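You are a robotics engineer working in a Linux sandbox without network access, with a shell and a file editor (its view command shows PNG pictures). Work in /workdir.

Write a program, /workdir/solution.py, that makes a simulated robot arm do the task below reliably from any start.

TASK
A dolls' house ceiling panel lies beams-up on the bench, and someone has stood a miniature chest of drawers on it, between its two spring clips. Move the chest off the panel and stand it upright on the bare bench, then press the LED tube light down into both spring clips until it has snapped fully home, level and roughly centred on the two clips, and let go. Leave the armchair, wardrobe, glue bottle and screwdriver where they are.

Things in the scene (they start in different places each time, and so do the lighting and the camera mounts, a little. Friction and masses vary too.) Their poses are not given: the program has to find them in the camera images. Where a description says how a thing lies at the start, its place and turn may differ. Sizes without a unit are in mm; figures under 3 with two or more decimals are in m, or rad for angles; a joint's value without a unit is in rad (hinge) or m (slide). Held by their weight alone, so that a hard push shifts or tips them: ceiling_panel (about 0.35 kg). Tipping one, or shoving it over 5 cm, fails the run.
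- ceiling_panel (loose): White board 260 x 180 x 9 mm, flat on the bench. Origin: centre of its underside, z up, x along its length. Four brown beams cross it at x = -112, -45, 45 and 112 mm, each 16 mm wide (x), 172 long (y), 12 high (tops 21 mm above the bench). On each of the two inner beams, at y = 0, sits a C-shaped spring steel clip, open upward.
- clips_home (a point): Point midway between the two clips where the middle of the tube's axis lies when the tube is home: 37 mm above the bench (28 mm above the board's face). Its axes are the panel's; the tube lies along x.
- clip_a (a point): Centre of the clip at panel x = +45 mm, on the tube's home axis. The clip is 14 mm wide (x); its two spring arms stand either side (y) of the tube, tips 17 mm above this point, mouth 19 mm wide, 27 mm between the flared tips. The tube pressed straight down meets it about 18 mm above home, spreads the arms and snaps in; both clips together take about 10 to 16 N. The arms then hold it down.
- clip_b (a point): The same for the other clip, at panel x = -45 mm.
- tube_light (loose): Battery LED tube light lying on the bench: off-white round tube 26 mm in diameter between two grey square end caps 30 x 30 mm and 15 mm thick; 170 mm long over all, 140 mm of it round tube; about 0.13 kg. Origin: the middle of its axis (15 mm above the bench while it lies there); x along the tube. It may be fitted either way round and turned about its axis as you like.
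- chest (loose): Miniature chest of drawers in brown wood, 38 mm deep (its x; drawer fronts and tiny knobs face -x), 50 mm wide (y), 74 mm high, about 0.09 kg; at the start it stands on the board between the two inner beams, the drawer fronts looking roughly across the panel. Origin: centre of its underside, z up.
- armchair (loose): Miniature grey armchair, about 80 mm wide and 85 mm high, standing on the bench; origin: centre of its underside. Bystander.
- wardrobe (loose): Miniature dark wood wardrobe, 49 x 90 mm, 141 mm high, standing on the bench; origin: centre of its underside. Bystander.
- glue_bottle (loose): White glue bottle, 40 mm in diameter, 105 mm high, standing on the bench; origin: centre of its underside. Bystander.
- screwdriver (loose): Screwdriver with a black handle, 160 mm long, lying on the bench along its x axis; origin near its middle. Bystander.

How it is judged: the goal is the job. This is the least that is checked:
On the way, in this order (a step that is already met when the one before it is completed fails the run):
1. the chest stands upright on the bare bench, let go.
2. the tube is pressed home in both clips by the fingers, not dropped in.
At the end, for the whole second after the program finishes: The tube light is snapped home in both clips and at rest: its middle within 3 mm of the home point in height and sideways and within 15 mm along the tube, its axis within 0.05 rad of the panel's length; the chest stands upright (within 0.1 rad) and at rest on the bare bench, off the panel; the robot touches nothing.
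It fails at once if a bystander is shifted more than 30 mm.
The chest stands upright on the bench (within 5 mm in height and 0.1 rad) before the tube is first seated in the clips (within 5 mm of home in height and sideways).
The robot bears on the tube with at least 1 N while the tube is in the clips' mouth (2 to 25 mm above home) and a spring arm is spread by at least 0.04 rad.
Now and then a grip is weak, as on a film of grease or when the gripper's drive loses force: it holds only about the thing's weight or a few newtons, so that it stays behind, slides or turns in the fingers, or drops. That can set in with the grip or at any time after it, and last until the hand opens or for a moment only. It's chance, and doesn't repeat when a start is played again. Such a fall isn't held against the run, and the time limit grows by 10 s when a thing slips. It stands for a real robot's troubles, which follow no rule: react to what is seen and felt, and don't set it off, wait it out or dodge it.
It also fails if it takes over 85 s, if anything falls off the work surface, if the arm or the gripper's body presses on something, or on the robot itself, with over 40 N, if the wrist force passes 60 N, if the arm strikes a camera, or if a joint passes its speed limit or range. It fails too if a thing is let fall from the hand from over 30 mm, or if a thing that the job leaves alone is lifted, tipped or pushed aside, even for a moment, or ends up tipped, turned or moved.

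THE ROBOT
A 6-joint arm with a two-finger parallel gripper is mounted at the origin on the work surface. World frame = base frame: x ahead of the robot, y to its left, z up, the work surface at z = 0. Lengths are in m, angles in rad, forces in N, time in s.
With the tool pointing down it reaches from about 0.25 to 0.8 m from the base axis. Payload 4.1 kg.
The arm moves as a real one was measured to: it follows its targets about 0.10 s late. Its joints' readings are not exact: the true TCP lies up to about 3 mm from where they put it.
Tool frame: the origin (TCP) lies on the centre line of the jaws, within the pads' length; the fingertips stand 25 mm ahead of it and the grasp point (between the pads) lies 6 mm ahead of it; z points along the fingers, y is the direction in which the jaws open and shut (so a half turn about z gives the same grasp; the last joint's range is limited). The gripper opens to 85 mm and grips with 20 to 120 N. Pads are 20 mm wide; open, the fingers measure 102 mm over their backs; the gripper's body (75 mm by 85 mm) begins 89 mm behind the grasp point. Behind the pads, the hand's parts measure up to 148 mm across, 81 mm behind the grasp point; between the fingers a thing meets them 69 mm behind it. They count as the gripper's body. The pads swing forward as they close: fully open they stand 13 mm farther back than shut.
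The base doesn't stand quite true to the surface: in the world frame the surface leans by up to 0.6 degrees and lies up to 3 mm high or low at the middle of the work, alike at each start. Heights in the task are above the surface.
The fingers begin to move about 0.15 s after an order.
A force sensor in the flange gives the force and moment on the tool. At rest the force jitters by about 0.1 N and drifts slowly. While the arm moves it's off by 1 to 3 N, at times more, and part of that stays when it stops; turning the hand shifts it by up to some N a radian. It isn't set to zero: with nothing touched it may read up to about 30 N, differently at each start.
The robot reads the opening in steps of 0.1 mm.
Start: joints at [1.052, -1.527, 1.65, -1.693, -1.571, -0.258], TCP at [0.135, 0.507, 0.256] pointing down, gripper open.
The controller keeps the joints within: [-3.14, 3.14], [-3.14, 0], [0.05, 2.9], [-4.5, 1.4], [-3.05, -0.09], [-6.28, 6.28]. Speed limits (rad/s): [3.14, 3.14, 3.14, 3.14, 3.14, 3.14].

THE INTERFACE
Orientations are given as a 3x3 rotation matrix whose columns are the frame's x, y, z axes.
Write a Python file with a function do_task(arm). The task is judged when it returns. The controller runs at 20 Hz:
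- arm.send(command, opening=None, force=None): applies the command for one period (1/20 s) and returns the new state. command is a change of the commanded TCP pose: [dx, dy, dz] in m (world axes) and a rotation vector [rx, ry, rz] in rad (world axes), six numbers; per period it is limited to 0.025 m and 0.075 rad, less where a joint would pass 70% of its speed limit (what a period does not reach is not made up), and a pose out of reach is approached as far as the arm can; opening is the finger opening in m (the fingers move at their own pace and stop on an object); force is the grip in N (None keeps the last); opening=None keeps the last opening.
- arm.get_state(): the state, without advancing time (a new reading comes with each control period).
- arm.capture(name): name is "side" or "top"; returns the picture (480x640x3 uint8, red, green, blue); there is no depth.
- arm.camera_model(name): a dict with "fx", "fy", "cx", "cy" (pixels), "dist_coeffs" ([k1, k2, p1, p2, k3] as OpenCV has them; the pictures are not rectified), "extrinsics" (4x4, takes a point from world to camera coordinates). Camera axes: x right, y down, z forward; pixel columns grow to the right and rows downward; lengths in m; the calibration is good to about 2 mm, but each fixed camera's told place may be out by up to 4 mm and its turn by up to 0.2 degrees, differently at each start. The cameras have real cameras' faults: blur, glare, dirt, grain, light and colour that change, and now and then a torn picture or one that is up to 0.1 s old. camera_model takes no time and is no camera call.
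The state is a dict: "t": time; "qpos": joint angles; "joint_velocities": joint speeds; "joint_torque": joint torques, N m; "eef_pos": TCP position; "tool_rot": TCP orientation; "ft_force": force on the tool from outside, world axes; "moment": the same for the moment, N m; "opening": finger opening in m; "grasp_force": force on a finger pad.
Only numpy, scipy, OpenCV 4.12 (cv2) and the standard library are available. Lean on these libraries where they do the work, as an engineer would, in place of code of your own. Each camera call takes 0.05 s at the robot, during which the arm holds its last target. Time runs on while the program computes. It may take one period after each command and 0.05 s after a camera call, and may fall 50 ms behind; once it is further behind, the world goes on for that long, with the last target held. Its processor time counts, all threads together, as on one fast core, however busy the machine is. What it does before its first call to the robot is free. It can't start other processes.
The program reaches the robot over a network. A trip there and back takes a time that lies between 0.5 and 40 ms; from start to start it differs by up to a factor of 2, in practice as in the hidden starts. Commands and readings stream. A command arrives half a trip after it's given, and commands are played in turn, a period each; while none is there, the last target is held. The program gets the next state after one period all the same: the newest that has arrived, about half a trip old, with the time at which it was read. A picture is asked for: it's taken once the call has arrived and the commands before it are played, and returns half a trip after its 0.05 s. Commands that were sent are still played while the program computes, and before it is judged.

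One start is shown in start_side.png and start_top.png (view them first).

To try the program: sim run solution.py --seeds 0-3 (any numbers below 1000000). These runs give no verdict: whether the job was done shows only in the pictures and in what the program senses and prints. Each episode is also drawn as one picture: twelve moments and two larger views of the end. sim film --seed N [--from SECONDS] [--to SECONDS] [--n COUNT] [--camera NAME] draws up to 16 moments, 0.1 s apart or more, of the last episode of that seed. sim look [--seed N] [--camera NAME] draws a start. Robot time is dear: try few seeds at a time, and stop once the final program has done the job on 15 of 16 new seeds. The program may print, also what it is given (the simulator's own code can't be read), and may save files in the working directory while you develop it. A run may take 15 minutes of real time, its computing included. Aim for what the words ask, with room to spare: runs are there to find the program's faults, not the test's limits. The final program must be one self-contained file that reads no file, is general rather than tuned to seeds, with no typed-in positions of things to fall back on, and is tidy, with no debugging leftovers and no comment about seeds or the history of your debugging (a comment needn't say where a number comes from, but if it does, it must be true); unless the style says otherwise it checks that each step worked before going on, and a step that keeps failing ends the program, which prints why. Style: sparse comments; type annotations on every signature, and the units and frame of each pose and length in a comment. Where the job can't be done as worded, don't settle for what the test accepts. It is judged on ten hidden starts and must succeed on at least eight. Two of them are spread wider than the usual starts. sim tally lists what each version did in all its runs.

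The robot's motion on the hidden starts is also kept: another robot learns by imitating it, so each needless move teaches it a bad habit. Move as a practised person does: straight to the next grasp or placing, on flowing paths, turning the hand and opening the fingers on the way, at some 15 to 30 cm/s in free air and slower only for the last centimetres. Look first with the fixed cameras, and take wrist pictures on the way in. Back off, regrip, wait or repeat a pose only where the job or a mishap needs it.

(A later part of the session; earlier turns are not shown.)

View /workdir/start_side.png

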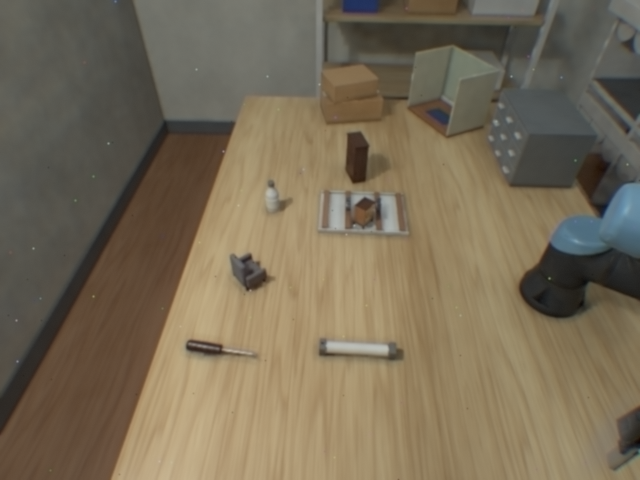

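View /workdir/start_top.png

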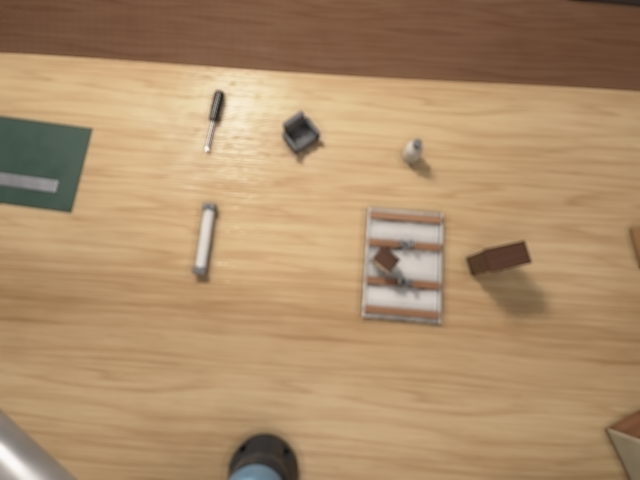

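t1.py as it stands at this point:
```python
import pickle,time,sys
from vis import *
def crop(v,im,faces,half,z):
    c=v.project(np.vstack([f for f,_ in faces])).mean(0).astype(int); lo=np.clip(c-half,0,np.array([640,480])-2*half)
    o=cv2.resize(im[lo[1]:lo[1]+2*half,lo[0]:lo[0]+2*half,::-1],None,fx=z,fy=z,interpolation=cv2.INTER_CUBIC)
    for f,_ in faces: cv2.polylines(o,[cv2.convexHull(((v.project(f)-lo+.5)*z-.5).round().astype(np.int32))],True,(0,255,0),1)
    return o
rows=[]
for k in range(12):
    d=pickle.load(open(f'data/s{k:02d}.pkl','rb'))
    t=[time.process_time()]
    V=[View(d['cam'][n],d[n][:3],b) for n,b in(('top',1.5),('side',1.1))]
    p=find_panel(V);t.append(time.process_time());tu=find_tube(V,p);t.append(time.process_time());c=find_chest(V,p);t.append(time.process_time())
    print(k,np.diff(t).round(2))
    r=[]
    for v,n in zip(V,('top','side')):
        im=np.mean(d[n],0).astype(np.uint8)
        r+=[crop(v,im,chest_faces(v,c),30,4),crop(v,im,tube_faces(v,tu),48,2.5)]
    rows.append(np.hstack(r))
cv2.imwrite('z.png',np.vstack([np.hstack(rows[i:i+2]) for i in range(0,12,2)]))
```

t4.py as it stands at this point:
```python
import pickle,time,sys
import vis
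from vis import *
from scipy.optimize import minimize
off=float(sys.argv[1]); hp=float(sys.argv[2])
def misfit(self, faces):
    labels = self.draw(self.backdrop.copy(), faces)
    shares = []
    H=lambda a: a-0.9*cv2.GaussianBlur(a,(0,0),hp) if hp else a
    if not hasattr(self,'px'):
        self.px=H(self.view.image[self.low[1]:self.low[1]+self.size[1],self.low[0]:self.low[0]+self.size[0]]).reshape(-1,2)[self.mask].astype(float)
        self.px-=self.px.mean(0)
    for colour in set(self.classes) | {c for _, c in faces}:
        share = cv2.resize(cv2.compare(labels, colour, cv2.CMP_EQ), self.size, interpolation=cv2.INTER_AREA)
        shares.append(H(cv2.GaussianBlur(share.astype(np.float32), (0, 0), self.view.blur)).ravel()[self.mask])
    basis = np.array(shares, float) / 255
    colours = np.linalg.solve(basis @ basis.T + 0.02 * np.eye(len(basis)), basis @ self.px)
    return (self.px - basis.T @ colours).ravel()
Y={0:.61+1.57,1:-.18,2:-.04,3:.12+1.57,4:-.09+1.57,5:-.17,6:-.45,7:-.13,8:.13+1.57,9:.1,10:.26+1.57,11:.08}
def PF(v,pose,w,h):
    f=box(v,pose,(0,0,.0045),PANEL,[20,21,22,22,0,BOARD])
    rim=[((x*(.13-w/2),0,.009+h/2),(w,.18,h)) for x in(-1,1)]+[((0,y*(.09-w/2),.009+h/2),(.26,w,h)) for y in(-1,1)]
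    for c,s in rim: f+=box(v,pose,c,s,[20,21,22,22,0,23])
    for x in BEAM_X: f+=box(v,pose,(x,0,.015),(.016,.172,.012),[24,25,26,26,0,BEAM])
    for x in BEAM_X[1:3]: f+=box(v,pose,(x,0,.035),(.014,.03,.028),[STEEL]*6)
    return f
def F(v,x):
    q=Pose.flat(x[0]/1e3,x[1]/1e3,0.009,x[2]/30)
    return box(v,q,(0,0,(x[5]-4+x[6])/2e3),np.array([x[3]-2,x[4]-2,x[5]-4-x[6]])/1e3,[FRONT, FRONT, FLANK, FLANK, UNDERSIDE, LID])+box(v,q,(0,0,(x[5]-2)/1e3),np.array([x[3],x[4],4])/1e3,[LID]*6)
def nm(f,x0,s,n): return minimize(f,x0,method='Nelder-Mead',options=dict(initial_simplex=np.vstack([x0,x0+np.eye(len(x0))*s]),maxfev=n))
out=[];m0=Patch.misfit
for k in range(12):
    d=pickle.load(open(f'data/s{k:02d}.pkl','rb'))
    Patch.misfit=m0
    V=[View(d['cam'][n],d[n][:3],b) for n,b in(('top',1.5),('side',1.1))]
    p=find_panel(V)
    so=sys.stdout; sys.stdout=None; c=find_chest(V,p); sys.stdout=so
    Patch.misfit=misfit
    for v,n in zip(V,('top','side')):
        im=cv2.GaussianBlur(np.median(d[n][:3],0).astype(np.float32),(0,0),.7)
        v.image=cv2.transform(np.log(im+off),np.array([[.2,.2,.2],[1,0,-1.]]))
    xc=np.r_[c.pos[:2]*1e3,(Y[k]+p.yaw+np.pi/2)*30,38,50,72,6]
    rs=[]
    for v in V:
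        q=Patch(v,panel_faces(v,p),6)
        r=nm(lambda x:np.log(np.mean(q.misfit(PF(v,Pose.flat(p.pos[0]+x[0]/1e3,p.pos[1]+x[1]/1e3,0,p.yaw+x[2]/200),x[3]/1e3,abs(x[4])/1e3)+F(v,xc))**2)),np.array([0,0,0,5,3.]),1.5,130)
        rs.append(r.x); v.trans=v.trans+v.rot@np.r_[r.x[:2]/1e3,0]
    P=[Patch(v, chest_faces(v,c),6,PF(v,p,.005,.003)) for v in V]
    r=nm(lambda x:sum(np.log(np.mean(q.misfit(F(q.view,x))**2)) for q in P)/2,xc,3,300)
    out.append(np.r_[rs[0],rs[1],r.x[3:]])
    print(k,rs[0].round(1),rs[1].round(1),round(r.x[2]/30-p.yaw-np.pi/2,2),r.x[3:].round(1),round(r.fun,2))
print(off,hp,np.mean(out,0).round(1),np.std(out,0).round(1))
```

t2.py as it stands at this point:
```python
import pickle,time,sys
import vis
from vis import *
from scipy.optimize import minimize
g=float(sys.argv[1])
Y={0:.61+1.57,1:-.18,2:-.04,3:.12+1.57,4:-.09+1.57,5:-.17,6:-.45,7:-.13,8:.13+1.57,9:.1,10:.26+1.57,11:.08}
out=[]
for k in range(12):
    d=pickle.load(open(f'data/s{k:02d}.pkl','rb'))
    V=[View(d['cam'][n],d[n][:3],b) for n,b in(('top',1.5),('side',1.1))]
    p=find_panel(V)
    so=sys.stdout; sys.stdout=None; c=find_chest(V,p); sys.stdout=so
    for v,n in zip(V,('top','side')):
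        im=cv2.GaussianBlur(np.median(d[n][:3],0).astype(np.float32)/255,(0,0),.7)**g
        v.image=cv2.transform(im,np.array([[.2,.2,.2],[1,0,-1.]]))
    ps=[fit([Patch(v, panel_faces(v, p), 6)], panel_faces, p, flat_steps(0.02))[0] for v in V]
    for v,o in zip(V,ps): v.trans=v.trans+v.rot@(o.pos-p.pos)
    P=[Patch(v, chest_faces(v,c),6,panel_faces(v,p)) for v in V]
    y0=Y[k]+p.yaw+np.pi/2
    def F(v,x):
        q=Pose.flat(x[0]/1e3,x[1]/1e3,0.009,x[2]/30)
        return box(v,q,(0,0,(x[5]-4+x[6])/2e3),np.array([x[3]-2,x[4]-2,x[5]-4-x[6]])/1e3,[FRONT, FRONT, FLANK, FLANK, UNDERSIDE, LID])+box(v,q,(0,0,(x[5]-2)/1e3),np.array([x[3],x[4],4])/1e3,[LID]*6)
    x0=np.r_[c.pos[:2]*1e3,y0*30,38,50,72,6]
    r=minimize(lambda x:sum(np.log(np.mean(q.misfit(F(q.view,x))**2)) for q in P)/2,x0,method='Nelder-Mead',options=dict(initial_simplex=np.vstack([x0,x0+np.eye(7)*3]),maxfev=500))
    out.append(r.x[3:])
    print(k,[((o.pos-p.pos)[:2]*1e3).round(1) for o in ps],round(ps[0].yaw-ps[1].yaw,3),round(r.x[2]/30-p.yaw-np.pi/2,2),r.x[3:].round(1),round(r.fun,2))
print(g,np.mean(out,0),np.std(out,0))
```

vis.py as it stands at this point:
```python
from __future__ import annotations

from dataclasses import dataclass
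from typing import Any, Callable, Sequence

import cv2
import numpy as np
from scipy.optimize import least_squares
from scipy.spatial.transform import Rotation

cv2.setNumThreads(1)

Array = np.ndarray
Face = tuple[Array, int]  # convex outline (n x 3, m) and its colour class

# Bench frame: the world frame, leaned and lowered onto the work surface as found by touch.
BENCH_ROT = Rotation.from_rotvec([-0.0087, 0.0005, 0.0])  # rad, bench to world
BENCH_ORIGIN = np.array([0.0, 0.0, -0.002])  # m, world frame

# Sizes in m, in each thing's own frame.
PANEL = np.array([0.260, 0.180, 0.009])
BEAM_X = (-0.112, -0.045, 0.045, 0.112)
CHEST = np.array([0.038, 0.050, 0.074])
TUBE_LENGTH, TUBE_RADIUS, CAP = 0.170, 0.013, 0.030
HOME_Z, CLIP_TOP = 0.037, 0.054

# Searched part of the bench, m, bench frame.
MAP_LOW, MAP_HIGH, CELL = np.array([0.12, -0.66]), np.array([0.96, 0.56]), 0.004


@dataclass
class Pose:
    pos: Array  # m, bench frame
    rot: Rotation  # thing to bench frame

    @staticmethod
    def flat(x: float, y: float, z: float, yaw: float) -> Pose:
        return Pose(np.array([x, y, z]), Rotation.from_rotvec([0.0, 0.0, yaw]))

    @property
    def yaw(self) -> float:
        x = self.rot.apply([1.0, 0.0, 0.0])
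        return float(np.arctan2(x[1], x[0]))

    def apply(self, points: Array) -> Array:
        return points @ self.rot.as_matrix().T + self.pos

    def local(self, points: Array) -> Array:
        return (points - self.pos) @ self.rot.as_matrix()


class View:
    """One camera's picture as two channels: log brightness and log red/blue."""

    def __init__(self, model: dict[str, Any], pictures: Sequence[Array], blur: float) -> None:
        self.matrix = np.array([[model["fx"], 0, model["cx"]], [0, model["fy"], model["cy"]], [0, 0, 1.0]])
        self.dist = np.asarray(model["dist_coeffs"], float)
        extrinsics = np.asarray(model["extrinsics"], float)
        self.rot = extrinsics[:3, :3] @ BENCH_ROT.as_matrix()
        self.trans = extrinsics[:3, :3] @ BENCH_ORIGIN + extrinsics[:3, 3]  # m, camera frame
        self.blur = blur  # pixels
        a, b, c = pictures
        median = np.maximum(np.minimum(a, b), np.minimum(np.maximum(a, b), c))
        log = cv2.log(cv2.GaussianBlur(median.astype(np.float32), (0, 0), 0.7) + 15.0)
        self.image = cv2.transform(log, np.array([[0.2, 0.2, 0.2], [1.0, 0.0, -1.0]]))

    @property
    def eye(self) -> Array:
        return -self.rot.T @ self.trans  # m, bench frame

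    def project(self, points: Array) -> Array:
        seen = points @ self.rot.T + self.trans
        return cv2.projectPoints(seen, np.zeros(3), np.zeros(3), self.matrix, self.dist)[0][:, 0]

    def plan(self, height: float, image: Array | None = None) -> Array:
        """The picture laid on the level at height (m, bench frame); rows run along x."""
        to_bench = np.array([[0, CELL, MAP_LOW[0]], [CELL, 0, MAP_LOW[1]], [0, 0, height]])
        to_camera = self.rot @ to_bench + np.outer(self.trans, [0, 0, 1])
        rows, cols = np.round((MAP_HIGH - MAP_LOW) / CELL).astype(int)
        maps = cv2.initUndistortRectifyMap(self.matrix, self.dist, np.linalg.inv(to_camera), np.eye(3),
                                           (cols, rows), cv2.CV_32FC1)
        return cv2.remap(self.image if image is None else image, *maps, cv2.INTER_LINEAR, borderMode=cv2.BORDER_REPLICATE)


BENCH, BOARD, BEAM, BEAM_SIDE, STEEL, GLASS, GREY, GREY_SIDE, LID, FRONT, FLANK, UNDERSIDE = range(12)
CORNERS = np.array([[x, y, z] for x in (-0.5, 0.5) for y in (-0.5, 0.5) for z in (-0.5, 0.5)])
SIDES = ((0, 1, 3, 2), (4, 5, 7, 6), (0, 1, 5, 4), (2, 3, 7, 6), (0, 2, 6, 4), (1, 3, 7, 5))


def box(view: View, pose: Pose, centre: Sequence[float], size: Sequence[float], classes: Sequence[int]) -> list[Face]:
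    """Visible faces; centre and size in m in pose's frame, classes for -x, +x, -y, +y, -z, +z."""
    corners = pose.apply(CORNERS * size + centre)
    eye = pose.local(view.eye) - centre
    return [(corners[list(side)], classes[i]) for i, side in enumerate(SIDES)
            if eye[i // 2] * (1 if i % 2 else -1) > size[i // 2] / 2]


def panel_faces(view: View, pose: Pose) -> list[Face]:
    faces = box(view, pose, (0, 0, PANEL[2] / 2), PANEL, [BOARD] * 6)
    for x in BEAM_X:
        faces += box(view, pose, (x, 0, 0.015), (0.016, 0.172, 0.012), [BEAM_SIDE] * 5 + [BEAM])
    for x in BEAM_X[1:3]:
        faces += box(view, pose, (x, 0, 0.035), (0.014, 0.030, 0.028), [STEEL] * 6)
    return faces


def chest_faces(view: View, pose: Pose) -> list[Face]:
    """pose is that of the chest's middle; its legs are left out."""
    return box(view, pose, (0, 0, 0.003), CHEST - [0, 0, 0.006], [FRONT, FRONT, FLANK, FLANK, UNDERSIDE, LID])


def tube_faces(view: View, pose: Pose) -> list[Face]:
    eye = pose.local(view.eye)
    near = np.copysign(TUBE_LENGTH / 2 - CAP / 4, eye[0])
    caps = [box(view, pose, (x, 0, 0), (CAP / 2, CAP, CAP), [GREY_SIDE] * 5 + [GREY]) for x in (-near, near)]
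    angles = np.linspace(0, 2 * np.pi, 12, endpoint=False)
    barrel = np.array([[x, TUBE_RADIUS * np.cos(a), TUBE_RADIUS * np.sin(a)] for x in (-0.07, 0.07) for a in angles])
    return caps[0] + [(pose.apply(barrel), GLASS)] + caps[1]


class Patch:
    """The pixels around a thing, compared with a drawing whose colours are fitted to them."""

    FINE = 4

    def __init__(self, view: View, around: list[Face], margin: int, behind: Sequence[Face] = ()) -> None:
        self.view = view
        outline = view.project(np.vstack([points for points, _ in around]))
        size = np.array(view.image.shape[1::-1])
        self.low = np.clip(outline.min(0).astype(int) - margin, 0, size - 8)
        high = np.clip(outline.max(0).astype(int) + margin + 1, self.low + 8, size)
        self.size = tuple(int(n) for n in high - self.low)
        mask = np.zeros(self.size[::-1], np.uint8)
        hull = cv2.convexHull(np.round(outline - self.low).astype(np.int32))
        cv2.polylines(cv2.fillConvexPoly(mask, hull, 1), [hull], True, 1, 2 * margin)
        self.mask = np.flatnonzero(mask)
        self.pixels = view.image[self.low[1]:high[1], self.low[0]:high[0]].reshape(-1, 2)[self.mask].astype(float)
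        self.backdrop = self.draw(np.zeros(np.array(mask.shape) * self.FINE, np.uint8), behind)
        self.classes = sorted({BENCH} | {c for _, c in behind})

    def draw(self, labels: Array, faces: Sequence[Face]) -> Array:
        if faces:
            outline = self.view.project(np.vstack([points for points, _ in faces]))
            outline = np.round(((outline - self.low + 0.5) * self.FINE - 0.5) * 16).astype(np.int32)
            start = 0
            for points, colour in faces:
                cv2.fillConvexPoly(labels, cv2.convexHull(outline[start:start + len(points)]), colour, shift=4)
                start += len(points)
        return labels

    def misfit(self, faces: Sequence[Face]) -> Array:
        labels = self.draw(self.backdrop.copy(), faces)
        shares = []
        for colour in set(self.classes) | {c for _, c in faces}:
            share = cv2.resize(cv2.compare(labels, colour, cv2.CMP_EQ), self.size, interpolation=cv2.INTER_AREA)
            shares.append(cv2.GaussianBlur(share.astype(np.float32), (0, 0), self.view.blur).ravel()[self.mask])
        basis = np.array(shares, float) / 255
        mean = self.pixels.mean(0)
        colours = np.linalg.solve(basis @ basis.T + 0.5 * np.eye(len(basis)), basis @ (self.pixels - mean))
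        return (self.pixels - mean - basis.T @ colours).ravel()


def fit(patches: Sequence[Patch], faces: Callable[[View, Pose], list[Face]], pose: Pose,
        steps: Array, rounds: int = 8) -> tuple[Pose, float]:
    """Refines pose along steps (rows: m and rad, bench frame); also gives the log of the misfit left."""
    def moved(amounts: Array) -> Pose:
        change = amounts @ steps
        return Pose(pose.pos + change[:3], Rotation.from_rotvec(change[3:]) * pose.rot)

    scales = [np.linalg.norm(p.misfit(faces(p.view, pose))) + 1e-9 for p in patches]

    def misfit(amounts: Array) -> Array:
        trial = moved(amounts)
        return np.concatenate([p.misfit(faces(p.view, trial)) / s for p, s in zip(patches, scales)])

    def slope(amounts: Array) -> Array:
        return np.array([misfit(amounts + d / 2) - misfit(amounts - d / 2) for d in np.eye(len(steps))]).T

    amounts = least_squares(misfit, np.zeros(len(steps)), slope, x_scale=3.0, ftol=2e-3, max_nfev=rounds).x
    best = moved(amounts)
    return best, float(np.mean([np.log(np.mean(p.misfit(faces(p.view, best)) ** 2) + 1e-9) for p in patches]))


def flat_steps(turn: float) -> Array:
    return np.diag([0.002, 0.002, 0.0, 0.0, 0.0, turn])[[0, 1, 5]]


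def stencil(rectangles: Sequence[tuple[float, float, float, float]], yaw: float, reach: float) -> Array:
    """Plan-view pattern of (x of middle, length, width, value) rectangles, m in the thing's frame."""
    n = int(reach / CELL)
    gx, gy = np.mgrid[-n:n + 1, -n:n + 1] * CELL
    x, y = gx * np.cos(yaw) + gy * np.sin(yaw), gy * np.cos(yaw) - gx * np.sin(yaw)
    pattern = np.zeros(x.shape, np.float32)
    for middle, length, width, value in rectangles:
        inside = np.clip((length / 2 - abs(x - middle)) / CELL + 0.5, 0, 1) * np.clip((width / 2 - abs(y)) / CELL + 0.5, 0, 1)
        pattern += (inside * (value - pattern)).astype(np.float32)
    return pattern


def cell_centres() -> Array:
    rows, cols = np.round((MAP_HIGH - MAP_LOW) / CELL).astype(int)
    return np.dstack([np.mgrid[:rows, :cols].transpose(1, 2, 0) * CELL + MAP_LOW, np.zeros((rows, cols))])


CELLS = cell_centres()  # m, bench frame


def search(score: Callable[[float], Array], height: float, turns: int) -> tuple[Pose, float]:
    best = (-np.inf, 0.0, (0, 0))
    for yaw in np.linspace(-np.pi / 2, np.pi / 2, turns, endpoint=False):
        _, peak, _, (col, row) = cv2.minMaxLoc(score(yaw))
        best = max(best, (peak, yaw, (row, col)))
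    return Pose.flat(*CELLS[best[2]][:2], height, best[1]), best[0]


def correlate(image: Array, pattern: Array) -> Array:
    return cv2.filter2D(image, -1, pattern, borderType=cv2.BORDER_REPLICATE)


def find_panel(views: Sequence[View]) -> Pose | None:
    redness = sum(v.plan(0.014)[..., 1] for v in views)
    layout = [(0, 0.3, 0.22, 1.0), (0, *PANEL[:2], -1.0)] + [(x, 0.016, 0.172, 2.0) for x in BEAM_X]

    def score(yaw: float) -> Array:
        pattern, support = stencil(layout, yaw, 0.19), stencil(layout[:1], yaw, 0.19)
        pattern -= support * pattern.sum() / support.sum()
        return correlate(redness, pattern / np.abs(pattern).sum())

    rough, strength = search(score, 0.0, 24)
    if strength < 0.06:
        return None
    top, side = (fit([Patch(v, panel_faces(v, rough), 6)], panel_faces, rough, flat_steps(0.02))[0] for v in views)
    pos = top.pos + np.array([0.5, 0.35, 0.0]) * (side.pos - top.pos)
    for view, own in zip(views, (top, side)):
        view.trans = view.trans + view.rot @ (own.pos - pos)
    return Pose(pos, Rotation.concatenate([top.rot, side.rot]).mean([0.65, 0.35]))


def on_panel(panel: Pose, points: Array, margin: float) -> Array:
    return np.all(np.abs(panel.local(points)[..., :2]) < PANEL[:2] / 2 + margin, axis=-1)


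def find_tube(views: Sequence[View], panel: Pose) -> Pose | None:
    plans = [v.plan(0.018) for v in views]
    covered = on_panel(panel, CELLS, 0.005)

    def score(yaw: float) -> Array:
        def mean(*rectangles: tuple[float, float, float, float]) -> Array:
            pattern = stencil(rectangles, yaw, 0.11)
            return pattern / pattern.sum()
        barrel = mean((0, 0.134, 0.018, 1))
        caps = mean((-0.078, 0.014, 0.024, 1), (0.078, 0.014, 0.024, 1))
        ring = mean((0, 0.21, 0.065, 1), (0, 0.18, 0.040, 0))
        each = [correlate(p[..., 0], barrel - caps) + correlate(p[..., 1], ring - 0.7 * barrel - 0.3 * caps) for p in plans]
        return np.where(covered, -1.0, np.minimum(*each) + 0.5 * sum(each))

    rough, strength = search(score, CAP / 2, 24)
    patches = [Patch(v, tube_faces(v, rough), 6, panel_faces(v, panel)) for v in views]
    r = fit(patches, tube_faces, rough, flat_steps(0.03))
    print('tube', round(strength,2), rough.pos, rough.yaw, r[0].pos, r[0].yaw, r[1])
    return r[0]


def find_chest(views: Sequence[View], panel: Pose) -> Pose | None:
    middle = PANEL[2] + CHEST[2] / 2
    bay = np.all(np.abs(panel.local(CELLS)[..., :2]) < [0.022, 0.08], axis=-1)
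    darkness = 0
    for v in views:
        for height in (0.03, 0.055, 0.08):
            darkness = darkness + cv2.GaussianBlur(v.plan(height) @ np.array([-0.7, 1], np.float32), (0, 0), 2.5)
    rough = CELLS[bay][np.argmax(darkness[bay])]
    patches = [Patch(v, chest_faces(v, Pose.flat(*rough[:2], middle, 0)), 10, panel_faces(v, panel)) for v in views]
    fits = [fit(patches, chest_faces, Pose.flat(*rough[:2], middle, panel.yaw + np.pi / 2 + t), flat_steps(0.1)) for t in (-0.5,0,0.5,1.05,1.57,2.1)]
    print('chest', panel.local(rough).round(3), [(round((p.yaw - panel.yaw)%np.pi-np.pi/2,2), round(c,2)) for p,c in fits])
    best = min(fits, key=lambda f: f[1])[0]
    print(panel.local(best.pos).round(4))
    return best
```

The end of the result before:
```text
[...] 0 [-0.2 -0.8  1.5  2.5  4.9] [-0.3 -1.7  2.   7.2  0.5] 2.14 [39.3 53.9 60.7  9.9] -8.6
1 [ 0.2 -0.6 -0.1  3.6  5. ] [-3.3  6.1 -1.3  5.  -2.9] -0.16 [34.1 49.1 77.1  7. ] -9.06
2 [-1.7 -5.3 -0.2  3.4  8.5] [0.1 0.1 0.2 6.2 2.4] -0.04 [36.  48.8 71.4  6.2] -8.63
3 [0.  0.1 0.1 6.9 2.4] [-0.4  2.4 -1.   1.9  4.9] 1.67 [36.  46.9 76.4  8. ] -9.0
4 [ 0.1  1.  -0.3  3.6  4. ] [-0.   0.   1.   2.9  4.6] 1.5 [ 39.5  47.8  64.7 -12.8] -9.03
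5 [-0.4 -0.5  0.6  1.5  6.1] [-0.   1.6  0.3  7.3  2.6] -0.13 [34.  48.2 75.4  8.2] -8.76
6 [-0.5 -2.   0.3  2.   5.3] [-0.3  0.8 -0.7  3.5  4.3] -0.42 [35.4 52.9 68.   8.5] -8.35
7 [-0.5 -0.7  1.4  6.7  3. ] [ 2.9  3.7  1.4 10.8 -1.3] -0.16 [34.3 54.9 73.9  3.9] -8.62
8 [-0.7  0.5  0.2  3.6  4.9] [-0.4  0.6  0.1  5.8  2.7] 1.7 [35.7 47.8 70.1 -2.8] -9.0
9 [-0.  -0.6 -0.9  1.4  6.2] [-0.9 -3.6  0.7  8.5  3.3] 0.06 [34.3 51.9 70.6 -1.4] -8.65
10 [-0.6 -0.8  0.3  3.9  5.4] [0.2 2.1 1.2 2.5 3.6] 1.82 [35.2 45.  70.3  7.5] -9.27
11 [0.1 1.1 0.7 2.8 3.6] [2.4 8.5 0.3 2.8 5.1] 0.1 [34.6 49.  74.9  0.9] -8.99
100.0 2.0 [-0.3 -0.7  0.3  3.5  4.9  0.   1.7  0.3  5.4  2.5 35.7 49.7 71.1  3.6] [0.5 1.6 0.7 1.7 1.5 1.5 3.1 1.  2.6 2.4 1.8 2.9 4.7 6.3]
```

```bash
cd /workdir; python3 - <<'E'
s=open('t4.py').read()
a=s.index("    rs=[]")
s=s[:a]+'''    for v in V:
        q=Patch(v,panel_faces(v,p),6)
        Q=lambda y: np.log(np.mean(q.misfit(PF(v,Pose.flat(*(p.pos+p.rot.apply([0,y/1e3,0]))[:2],0,p.yaw),.004,.0045)+F(v,xc))**2))
        c=np.array([Q(y) for y in np.arange(-10,12,1.5)]); print(k,' '.join('%3d'%(100*x) for x in c-c.min()),end=' | ')
    print()
'''
open('t5.py','w').write(s)
E
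export OMP_NUM_THREADS=1; python3 t5.py 60 0 ;echo; python3 t5.py 60 3 
```

```text
0  38  29  19  11   4   0   0   3   9  17  25  33  43  52  56 | 0  49  39  30  21  12   5   2   0   0   1   2   5  12  20  30 | 
1  87  73  58  40  25   9   0   0   7  19  34  53  67  82  94 | 1  54  45  36  28  21  15  10   6   3   2   0   0   2   7  14 | 
2  27  17   5   1   0   3   9  16  23  30  38  46  55  61  70 | 2  92  79  65  50  33  17   6   0   0   3   9  17  28  42  56 | 
3  19  14  10   6   3   1   0   0   3   9  17  26  34  43  51 | 3  37  28  20  12   7   3   2   0   0   0   2   5  10  16  24 | 
4  45  32  23  14   8   1   0   1   3   6  14  24  35  44  55 | 4  59  56  53  50  47  44  41  37  32  25  17   9   3   0   0 | 
5  72  59  47  31  20   8   0   1   3  14  27  40  54  65  75 | 5  34  24  16   9   5   2   0   0   1   2   5  11  17  26  34 | 
6  40  29  19   9   3   0   0   2   8  16  26  37  47  56  65 | 6  31  27  22  18  14  10   7   5   4   2   0   0   2   7  12 | 
7  49  35  28  23  12   6   0   0   5  12  23  34  45  54  63 | 7  31  24  19  14  10   7   4   2   0   0   0   0   3   5  10 | 
8  43  36  28  20  12   6   2   0   0   2   9  17  26  34  44 | 8  33  30  28  25  23  21  19  17  15  12   7   2   0   0   2 | 
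9  81  64  50  35  19   8   1   0   4  14  28  42  58  72  84 | 9  55  43  32  21  13   7   3   0   0   0   1   3   7  13  19 | 
10  69  57  41  25  11   2   0   2  12  22  39  57  63  81  93 | 10  47  41  34  28  23  17  12   9   6   3   1   0   0   2   6 | 
11  49  40  30  20  10   6   1   0   0   5  14  24  34  42  51 | 11  47  43  40  36  33  30  27  22  19  14   8   4   0   0   2 | 

0  47  40  31  20   9   2   0   1   5  12  21  29  37  44  47 | 0  39  34  27  18   8   1   0   1   2   2   0   2   9  19  29 | 
1  82  72  61  44  28  10   0   3  15  32  49  68  82  92 101 | 1  39  31  23  15  11   9   8   7   6   5   1   0   1   7  14 | 
2  40  23   5   0   5  17  27  35  43  51  63  74  84  91  96 | 2  56  50  43  36  25  12   2   0   4   9  14  17  24  34  46 | 
3  31  23  19  18  15  10   4   0   3  13  27  40  51  58  64 | 3  28  19  10   5   3   2   4   5   3   2   0   0   3   9  17 | 
4  60  47  35  22  13   1   0   2   7  14  27  39  50  58  64 | 4  52  50  47  43  37  31  28  28  28  25  15   6   0   1   9 | 
5  69  60  53  39  26  11   0   2  11  27  47  62  76  86  93 | 5  11   5   1   0   0   2   3   4   4   4   5   9  14  22  30 | 
6  41  31  21  10   3   0   0   2   7  16  26  35  43  48  53 | 6  42  39  36  33  28  21  13   9  11  11   5   0   3  13  22 | 
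7  52  43  38  33  25  13   3   0   5  19  36  50  61  69  76 | 7  23  18  14  12  10  10   8   6   4   2   1   0   1   4   9 | 
8  50  42  33  22  13   5   2   0   1   8  20  30  39  46  52 | 8  40  38  36  33  28  20  13  11  12  11   7   1   0   2   8 | 
9  70  58  45  29  12   1   0   5  19  36  53  69  83  93 101 | 9  25  16   9   3   0   0   1   1   2   2   1   0   1   3   7 | 
10  77  67  53  36  17   4   0   6  18  28  48  65  70  81  86 | 10  48  45  40  34  27  19  12   9   8   7   5   3   0   1   6 | 
11  83  75  61  47  30  15   5   0   2   8  20  33  46  55  64 | 11  54  52  48  43  37  32  28  25  24  20  14   7   1   0   3 |
```

```bash
cd /workdir; sed -i 's/    f=box(v,pose,(0,0,.0045),PANEL,\[20,21,22,22,0,BOARD\])/    f=sum((box(v,pose,c,s,[30+i]*6) for i,(c,s) in enumerate([((0,.09,0),(.26,.012,0)),((0,-.09,0),(.26,.012,0))])),[])+box(v,pose,(0,0,.0045),PANEL,[20,21,22,22,0,BOARD])/' t5.py; export OMP_NUM_THREADS=1;  python3 t5.py 60 3; echo; sed -i 's/\[\[.2,.2,.2\],\[1,0,-1.\]\]/[[.06,.06,.06],[1,0,-1.]]/' t5.py;  python3 t5.py 30 3
```

```text
0  51  42  32  19   8   2   0   1   4   9  14  20  24  30  37 | 0  24  20  18  14   9   3   0   0   1   2   2   5  12  22  32 | 
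1  65  47  36  27  14   4   0   7  19  32  45  58  74  91 105 | 1  33  27  20  13   8   5   3   2   1   1   0   0   2   9  17 | 
2  57  39  16   3   0   8  22  36  49  57  64  69  76  85  97 | 2  46  33  22  15  10   6   2   0   2   8  13  18  25  35  47 | 
3  46  32  21  13   5   0   0   8  20  30  37  44  52  63  75 | 3  21  15   9   4   1   0   1   2   2   2   3   3   7  13  22 | 
4  55  43  30  18  12   2   0   0   3   8  15  21  30  43  52 | 4  51  45  44  45  45  40  32  24  16  11   4   0   0   6  17 | 
5  64  50  38  23  10   0   4  15  26  38  50  67  83  99 112 | 5   6   3   0   0   1   2   3   4   6   7   9  14  19  27  35 | 
6  39  29  19   9   3   0   0   0   3   9  16  21  28  35  45 | 6  44  37  30  26  27  26  17   7   2   2   1   0   5  15  23 | 
7  41  28  16  12   9   5   0   2   8  18  30  40  53  66  79 | 7  19  15  10   7   5   4   3   2   1   1   0   0   1   4   9 | 
8  55  45  34  24  16   9   4   0   0   4  12  19  28  39  50 | 8  49  44  38  35  34  32  26  19  15   9   4   0   2   9  18 | 
9  67  52  32  11   0   2  14  26  36  43  54  70  88 104 118 | 9  17  11   6   3   0   0   0   1   2   3   3   3   5   8  12 | 
10  77  65  47  30  12   4   0   4   9  14  26  32  43  54  67 | 10  39  33  29  26  23  18  11   5   2   1   0   0   0   2   8 | 
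11  84  75  60  47  34  22  10   1   0   2  10  20  32  43  57 | 11  59  55  53  52  51  47  41  33  24  16   7   1   0   5  15 | 

0  70  59  45  29  14   4   0   0   1   3   8  16  24  36  49 | 0  31  23  16  10   6   1   0   0   3   7  11  18  28  39  50 | 
1 108  83  60  39  18   5   0   4  13  29  54  80 107 132 151 | 1  40  32  23  14   9   5   1   0   0   3   6  10  17  25  34 | 
2  80  61  36  16   3   0   4   9  17  25  36  55  75  96 114 | 2  51  38  25  15   7   2   0   0   3  10  20  30  42  54  66 | 
3  80  62  44  29  12   0   0   6  17  24  34  49  68  90 110 | 3  17  10   4   0   0   0   3   6   8  12  16  19  27  34  43 | 
4 103  85  65  44  27   8   0   0   4  14  27  42  59  81  97 | 4  46  38  33  32  30  24  15   7   2   3   2   0   0   7  18 | 
5  94  76  54  28  11   0   0   5  15  36  60  91 115 134 149 | 5   8   4   1   0   1   3   5   8  12  16  21  28  34  42  50 | 
6  76  60  42  25  11   3   0   0   5  14  26  38  52  66  82 | 6  50  41  33  28  24  18   8   0   0   4   6   9  19  31  40 | 
7  90  69  46  30  17   5   0   3  12  31  55  79 107 131 150 | 7  18  13   8   5   3   2   0   0   0   0   1   1   4   7  12 | 
8 103  87  66  46  26  13   3   0   0  10  25  44  64  84 102 | 8  52  45  38  33  29  22  12   3   0   0   3   6  15  26  36 | 
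9  82  61  35  11   0   1   8  14  24  36  56  80 104 124 139 | 9  30  21  14   8   3   0   0   0   2   5   9  12  17  22  28 | 
10 130 112  85  58  30   8   0   1   6  18  34  51  78  94 116 | 10  57  47  38  30  23  15   9   3   0   0   1   6  10  18  28 | 
11 115 103  82  64  45  28  13   3   0   6  16  33  50  69  88 | 11  55  47  40  34  30  25  19  12   6   2   0   0   2  10  19 |
```

```bash
cd /workdir; python3 - <<'E'
s=open('vis.py').read()
s=s.replace("BENCH, BOARD, BEAM, BEAM_SIDE, STEEL, GLASS, GREY, GREY_SIDE, LID, FRONT, FLANK, UNDERSIDE = range(12)",
"""(BENCH, SHADE_A, SHADE_B, BOARD, RIM, RIM_END, RIM_SIDE, BEAM, BEAM_SIDE, STEEL,
 GLASS, CAP_TOP, CAP_SIDE, LID, FRONT, FLANK) = range(16)""")
a=s.index("def panel_faces"); b=s.index("def tube_faces")
s=s[:a]+'''def panel_faces(view: View, pose: Pose) -> list[Face]:
    edge = [RIM_END, RIM_END, RIM_SIDE, RIM_SIDE, RIM_SIDE]
    faces = []
    for y, shade in ((-0.09, SHADE_A), (0.09, SHADE_B)):
        faces += box(view, pose, (0, y, 0), (0.26, 0.012, 0), [shade] * 6)[-1:]
    faces += box(view, pose, (0, 0, PANEL[2] / 2), PANEL, edge + [BOARD])
    for sign in (-1, 1):
        faces += box(view, pose, (sign * 0.128, 0, 0.011), (0.004, 0.18, 0.004), edge + [RIM])
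        faces += box(view, pose, (0, sign * 0.088, 0.011), (0.26, 0.004, 0.004), edge + [RIM])
    for x in BEAM_X:
        faces += box(view, pose, (x, 0, 0.015), (0.016, 0.172, 0.012), [BEAM_SIDE] * 5 + [BEAM])
    for x in BEAM_X[1:3]:
        faces += box(view, pose, (x, 0, 0.035), (0.014, 0.030, 0.028), [STEEL] * 6)
    return faces


def chest_faces(view: View, pose: Pose) -> list[Face]:
    """pose is that of the chest's middle; the legs are left out."""
    body = box(view, pose, (0, 0, 0.0015), (0.034, 0.047, 0.063), [FRONT, FRONT, FLANK, FLANK, FLANK, LID])
    lid = box(view, pose, (0, 0, 0.035), (0.036, 0.049, 0.004), [LID] * 6)
    return body + lid if pose.local(view.eye)[2] > 0.033 else lid + body


'''+s[b:]
s=s.replace("[GREY_SIDE] * 5 + [GREY]","[CAP_SIDE] * 5 + [CAP_TOP]").replace("+ 15.0)","+ 30.0)")
a=s.index("class Patch"); b=s.index("def fit(")
s=s[:a]+'''class Patch:
    """The pixels around a thing, compared with a drawing whose colours are fitted to them."""

    FINE = 4

    def __init__(self, view: View, around: list[Face], margin: int, behind: Sequence[Face] = (),
                 brightness: float = 1.0) -> None:
        self.view = view
        outline = view.project(np.vstack([points for points, _ in around]))
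        size = np.array(view.image.shape[1::-1])
        self.low = np.clip(outline.min(0).astype(int) - margin, 0, size - 8)
        high = np.clip(outline.max(0).astype(int) + margin + 1, self.low + 8, size)
        self.size = tuple(int(n) for n in high - self.low)
        self.mask = np.zeros(self.size[::-1], np.uint8)
        hull = cv2.convexHull(np.round(outline - self.low).astype(np.int32))
        cv2.polylines(cv2.fillConvexPoly(self.mask, hull, 1), [hull], True, 1, 2 * margin)
        self.kept = np.flatnonzero(self.mask)
        pixels = self.detail(view.image[self.low[1]:high[1], self.low[0]:high[0]]) * [brightness, 1.0]
        self.pixels = pixels - pixels.mean(0)
        self.backdrop = self.draw(np.zeros(np.array(self.mask.shape) * self.FINE, np.uint8), behind)
        self.classes = {BENCH} | {c for _, c in behind}

    def detail(self, image: Array) -> Array:
        """Pixel rows with most of the soft shading taken out."""
        sharp = cv2.addWeighted(image, 1.0, cv2.blur(image, (11, 11)), -0.8, 0.0)
        return sharp.reshape(self.mask.size, -1)[self.kept].astype(float)

    def draw(self, labels: Array, faces: Sequence[Face]) -> Array:
        if faces:
            outline = self.view.project(np.vstack([points for points, _ in faces]))
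            outline = np.round(((outline - self.low + 0.5) * self.FINE - 0.5) * 16).astype(np.int32)
            start = 0
            for points, colour in faces:
                cv2.fillConvexPoly(labels, cv2.convexHull(outline[start:start + len(points)]), colour, shift=4)
                start += len(points)
        return labels

    def misfit(self, faces: Sequence[Face]) -> Array:
        labels = self.draw(self.backdrop.copy(), faces)
        shares = cv2.merge([cv2.resize(cv2.compare(labels, c, cv2.CMP_EQ), self.size, interpolation=cv2.INTER_AREA)
                            for c in self.classes | {c for _, c in faces}])
        basis = self.detail(cv2.GaussianBlur(shares * np.float32(1 / 255), (0, 0), self.view.blur))
        colours = np.linalg.solve(basis.T @ basis + 0.05 * np.eye(basis.shape[1]), basis.T @ self.pixels)
        return (self.pixels - basis @ colours).ravel()


'''+s[b:]
a=s.index("def flat_steps")
s=s[:a]+'''def steps(axes: str, turn: float) -> Array:
    """Fit steps: x, y, z shift by 2 mm and X, Y, Z turn by turn (rad), bench axes."""
    return np.diag([0.002] * 3 + [turn] * 3)[["xyzXYZ".index(a) for a in axes]]


def shifted(image: Array, yaw: float, x: float, y: float) -> Array:
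    """A plan as read at the offset (x, y) in m, in a frame turned by yaw (rad) on the bench."""
    rows, cols = np.array([x * np.cos(yaw) - y * np.sin(yaw), x * np.sin(yaw) + y * np.cos(yaw)]) / CELL
    return np.roll(image, (-round(rows), -round(cols)), (0, 1))


def search(score: Callable[[float], Array], height: float, turns: int) -> tuple[Pose, float]:
    """The best-scoring flat pose at height (m, bench frame), and its score."""
    best = (-np.inf, 0.0, (0, 0))
    for yaw in np.linspace(-np.pi / 2, np.pi / 2, turns, endpoint=False):
        _, peak, _, (col, row) = cv2.minMaxLoc(score(yaw))
        best = max(best, (peak, yaw, (row, col)))
    return Pose.flat(*CELLS[best[2]][:2], height, best[1]), best[0]


def find_panel(views: Sequence[View]) -> Pose | None:
    redness = cv2.GaussianBlur(sum(v.plan(0.014)[..., 1] for v in views), (0, 0), 0.8)

    def score(yaw: float) -> Array:
        def stripe(*xs: float) -> Array:
            return sum(shifted(across, yaw, x, 0.0) for x in xs) / len(xs)
        across = sum(shifted(redness, yaw, 0.0, y) for y in (-0.074, -0.055, -0.035, 0.035, 0.055, 0.074)) / 6
        bays = stripe(-0.09, -0.067, 0.067, 0.09)
        sides = sum(shifted(redness, yaw, x, y) for x in (-0.078, 0.078) for y in (-0.104, 0.104)) / 4
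        return np.minimum(stripe(-0.112, 0.045), stripe(-0.045, 0.112)) + 0.5 * sides - 1.5 * bays

    rough, strength = search(score, 0.0, 36)
    print('panel',strength)
    if strength < 0.15:
        return None
    top, side = (fit([Patch(v, panel_faces(v, rough), 5, brightness=0.3)], panel_faces, rough, steps("xyZ", 0.02))[0]
                 for v in views)
    print('diff',((top.pos-side.pos)*1e3).round(1), round(top.yaw-side.yaw,3))
    pos = top.pos + np.array([0.5, 0.35, 0.0]) * (side.pos - top.pos)
    for view, own in zip(views, (top, side)):
        view.trans = view.trans + view.rot @ (own.pos - pos)
    return Pose(pos, Rotation.concatenate([top.rot, side.rot]).mean([0.65, 0.35]))


def on_panel(panel: Pose, points: Array, margin: float) -> Array:
    return np.all(np.abs(panel.local(points)[..., :2]) < PANEL[:2] / 2 + margin, axis=-1)


def find_tube(views: Sequence[View], panel: Pose) -> Pose | None:
    plans = [cv2.split(cv2.GaussianBlur(v.plan(0.018), (0, 0), 1.0)) for v in views]
    covered = on_panel(panel, CELLS, 0.005)

    def score(yaw: float) -> Array:
        each = []
        for light, red in plans:
            pale = np.minimum(shifted(red, yaw, 0, -0.026), shifted(red, yaw, 0, 0.026)) - red
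            pale = np.minimum.reduce([shifted(pale, yaw, x, 0) for x in (-0.055, -0.02, 0.02, 0.055)])
            ends = np.minimum(*(shifted(light, yaw, 0.055 * s, 0) - shifted(light, yaw, 0.078 * s, 0) for s in (-1, 1)))
            each.append(pale + np.minimum(ends, 0.25))
        return np.where(covered, -1.0, np.minimum(*each) + 0.5 * sum(each))

    rough, strength = search(score, CAP / 2, 30)
    patches = [Patch(v, tube_faces(v, rough), 6, panel_faces(v, panel), 0.6) for v in views]
    r = fit(patches, tube_faces, rough, steps("xyzZ", 0.03))
    print('tube', round(strength,2), rough.pos, round(rough.yaw,2), r[0].pos.round(4), round(r[0].yaw,3), r[1])
    return r[0]


def find_chest(views: Sequence[View], panel: Pose) -> Pose | None:
    middle = PANEL[2] + CHEST[2] / 2
    bay = np.all(np.abs(panel.local(CELLS)[..., :2]) < [0.016, 0.075], axis=-1)
    darkness = sum(v.plan(height) @ np.array([-0.7, 1], np.float32) for v in views for height in (0.03, 0.055, 0.08))
    rough = CELLS[bay][np.argmax(cv2.GaussianBlur(darkness, (0, 0), 2.5)[bay])]
    patches = [Patch(v, chest_faces(v, Pose.flat(*rough[:2], middle, 0)), 9, panel_faces(v, panel)) for v in views]
    fits = [fit(patches, chest_faces, Pose.flat(*rough[:2], middle, panel.yaw + t), steps("xyZ", 0.15), 4) for t in np.arange(6)*np.pi/6]
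    print('chest', panel.local(rough).round(3), [(round((p.yaw - panel.yaw)%np.pi-np.pi/2,2), round(c,2)) for p,c in fits])
    best = min(fits, key=lambda f: f[1])[0]
    best,c = fit(patches, chest_faces, best, steps("xyzZ", 0.1))
    print(panel.local(best.pos).round(4),round((best.yaw - panel.yaw)%np.pi-np.pi/2,2),c)
    return best
'''
s=s.replace('''CELL = np.array([0.12, -0.66]), np.array([0.96, 0.56]), 0.004''','''CELL = np.array([0.12, -0.66]), np.array([0.96, 0.56]), 0.004
CELLS = np.stack(np.meshgrid(*map(np.arange, MAP_LOW, MAP_HIGH, [CELL] * 2), 0.0, indexing="ij"), -1)[:, :, 0]''')
s=s.replace("        rows, cols = np.round((MAP_HIGH - MAP_LOW) / CELL).astype(int)\n        maps","        maps").replace("(cols, rows), cv2.CV_32FC1","CELLS.shape[1::-1], cv2.CV_32FC1")
open('vis.py','w').write(s)
E
OMP_NUM_THREADS=1 python3 t1.py
```

View /workdir/z.png

```text
panel 0.8083591461181641
diff [5.9 3.  0. ] -0.002
tube 0.63 [ 0.648 -0.08   0.015] -0.31 [ 0.6402 -0.0812  0.0116] -0.322 -7.805174956164782
chest [ 0.003 -0.03   0.   ] [(-1.32, -6.37), (-1.0, -6.64), (-0.94, -6.61), (0.1, -6.21), (0.52, -6.25), (0.96, -6.2)]
[ 0.0038 -0.0291  0.0366] -0.96 -6.835264167520809
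0 [0.96 0.52 0.89]
panel 0.8284549117088318
diff [-4.8  5.2  0. ] -0.002
tube 1.0 [0.408 0.196 0.015] -0.31 [0.405  0.1981 0.0203] -0.334 -7.696529800526397
chest [ 0.004 -0.005  0.   ] [(-1.48, -6.72), (-1.23, -6.69), (-0.2, -7.28), (-0.17, -7.28), (0.33, -6.76), (0.95, -6.62)]
[ 0.0033 -0.0049  0.0444] -0.18 -7.2962625746207905
1 [0.76 0.41 0.63]
panel 0.8846912384033203
diff [-1.  -0.7  0. ] -0.002
tube 0.98 [ 0.54  -0.18   0.015] -1.57 [ 0.5397 -0.1759  0.0091] -1.605 -7.822549863293299
chest [ 0.002 -0.003  0.   ] [(1.49, -5.93), (-0.83, -5.9), (-0.2, -6.36), (-0.04, -6.46), (0.27, -6.18), (0.86, -5.89)]
[-0.0005 -0.0011  0.0393] -0.05 -6.686211758466908
2 [0.78 0.38 0.81]
panel 0.8057754635810852
diff [ 0.6 -1.6  0. ] 0.006
tube 0.92 [0.564 0.18  0.015] 0.52 [0.5643 0.1798 0.018 ] 0.574 -7.59530424895692
chest [0.003 0.007 0.   ] [(-1.49, -6.85), (-1.46, -6.84), (-0.52, -6.27), (0.05, -6.34), (0.4, -6.39), (1.49, -6.69)]
[0.0035 0.01   0.0467] -1.49 -6.851745750162447
3 [0.57 0.35 0.6 ]
panel 0.846227765083313
diff [-2.8 -0.8  0. ] -0.006
tube 1.0 [ 0.528 -0.184  0.015] -0.63 [ 0.525  -0.1829  0.0124] -0.66 -7.330339569846052
chest [ 0.011 -0.014  0.   ] [(1.54, -6.67), (-1.34, -6.53), (-0.22, -6.49), (-0.09, -6.51), (0.38, -6.38), (1.34, -6.62)]
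[ 0.0054 -0.019   0.0395] 1.5 -6.796767598288708
4 [0.9  0.29 0.71]
panel 0.6951056718826294
diff [-3.8 -0.1  0. ] -0.002
tube 0.79 [0.492 0.096 0.015] 0.31 [0.4926 0.0945 0.0158] 0.321 -7.9587397633767685
chest [ 0.002 -0.023  0.   ] [(1.51, -6.1), (-0.95, -6.13), (-0.14, -6.69), (-0.12, -6.69), (0.13, -6.49), (1.01, -6.19)]
[ 0.001  -0.0218  0.0438] -0.12 -6.696222488568253
5 [0.45 0.34 0.69]
panel 0.922133207321167
diff [-3.5  1.8  0. ] 0.002
tube 0.94 [ 0.652 -0.244  0.015] -1.47 [ 0.6529 -0.2392  0.0153] -1.491 -7.411355429170891
chest [0.016 0.019 0.   ] [(1.45, -5.83), (-0.92, -5.87), (-0.68, -5.95), (0.01, -5.97), (0.37, -5.86), (1.08, -5.86)]
[0.0056 0.0108 0.0384] -0.35 -6.4129285176078294
6 [0.69 0.39 0.99]
panel 0.7266423106193542
diff [-2.5  0.9  0. ] 0.002
tube 1.01 [0.404 0.264 0.015] -1.36 [0.4045 0.2624 0.0109] -1.405 -7.395123215031233
chest [0.01  0.005 0.   ] [(1.4, -6.08), (-0.99, -6.01), (-0.21, -6.61), (-0.17, -6.57), (0.32, -6.24), (1.08, -6.16)]
[0.0021 0.0048 0.0402] -0.18 -6.725600439602832
7 [0.64 0.52 0.69]
panel 0.6737703084945679
diff [0.8 6.  0. ] -0.003
tube 0.9 [ 0.44  -0.12   0.015] 1.26 [ 0.442  -0.1165  0.0111] 1.279 -7.9116899207888345
chest [-0.002  0.054  0.   ] [(-1.45, -6.8), (-1.37, -6.71), (-0.49, -6.3), (0.11, -6.37), (0.34, -6.37), (1.26, -6.28)]
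[-0.0046  0.0471  0.042 ] -1.46 -6.860226439793292
8 [0.97 0.38 0.82]
panel 0.7348615527153015
diff [ 0.8 -7.7  0. ] -0.007
tube 0.66 [0.456 0.26  0.015] -1.36 [0.4561 0.2569 0.0246] -1.365 -7.767211091038398
chest [0.007 0.013 0.   ] [(-1.34, -6.23), (-1.13, -6.28), (-0.12, -6.87), (0.05, -7.06), (0.11, -7.03), (0.88, -6.29)]
[0.0077 0.0158 0.0427] 0.06 -7.0971672709488995
9 [0.7  0.64 0.8 ]
panel 0.7755358219146729
diff [ 1.8 -1.   0. ] -0.007
tube 0.91 [ 0.46  -0.272  0.015] 1.36 [ 0.4599 -0.2693  0.0084] 1.396 -7.921364144174681
chest [-0.002 -0.032  0.   ] [(-1.36, -7.1), (-1.3, -7.1), (-0.72, -6.66), (0.14, -6.81), (0.36, -6.75), (1.3, -6.68)]
[-0.0027 -0.034   0.0378] -1.34 -7.308134498665629
10 [0.82 0.32 0.76]
panel 0.7285522818565369
diff [-7.7  3.8  0. ] -0.003
tube 0.43 [ 0.376 -0.264  0.015] 1.36 [ 0.3796 -0.2567  0.0111] 1.286 -7.783274636026633
chest [ 0.001 -0.029  0.   ] [(1.49, -6.83), (-1.05, -6.79), (-0.36, -6.84), (0.09, -7.24), (0.18, -7.18), (1.05, -6.71)]
[-0.0015 -0.0271  0.0412] 0.1 -7.318797214524559
11 [0.69 0.38 0.74]
```

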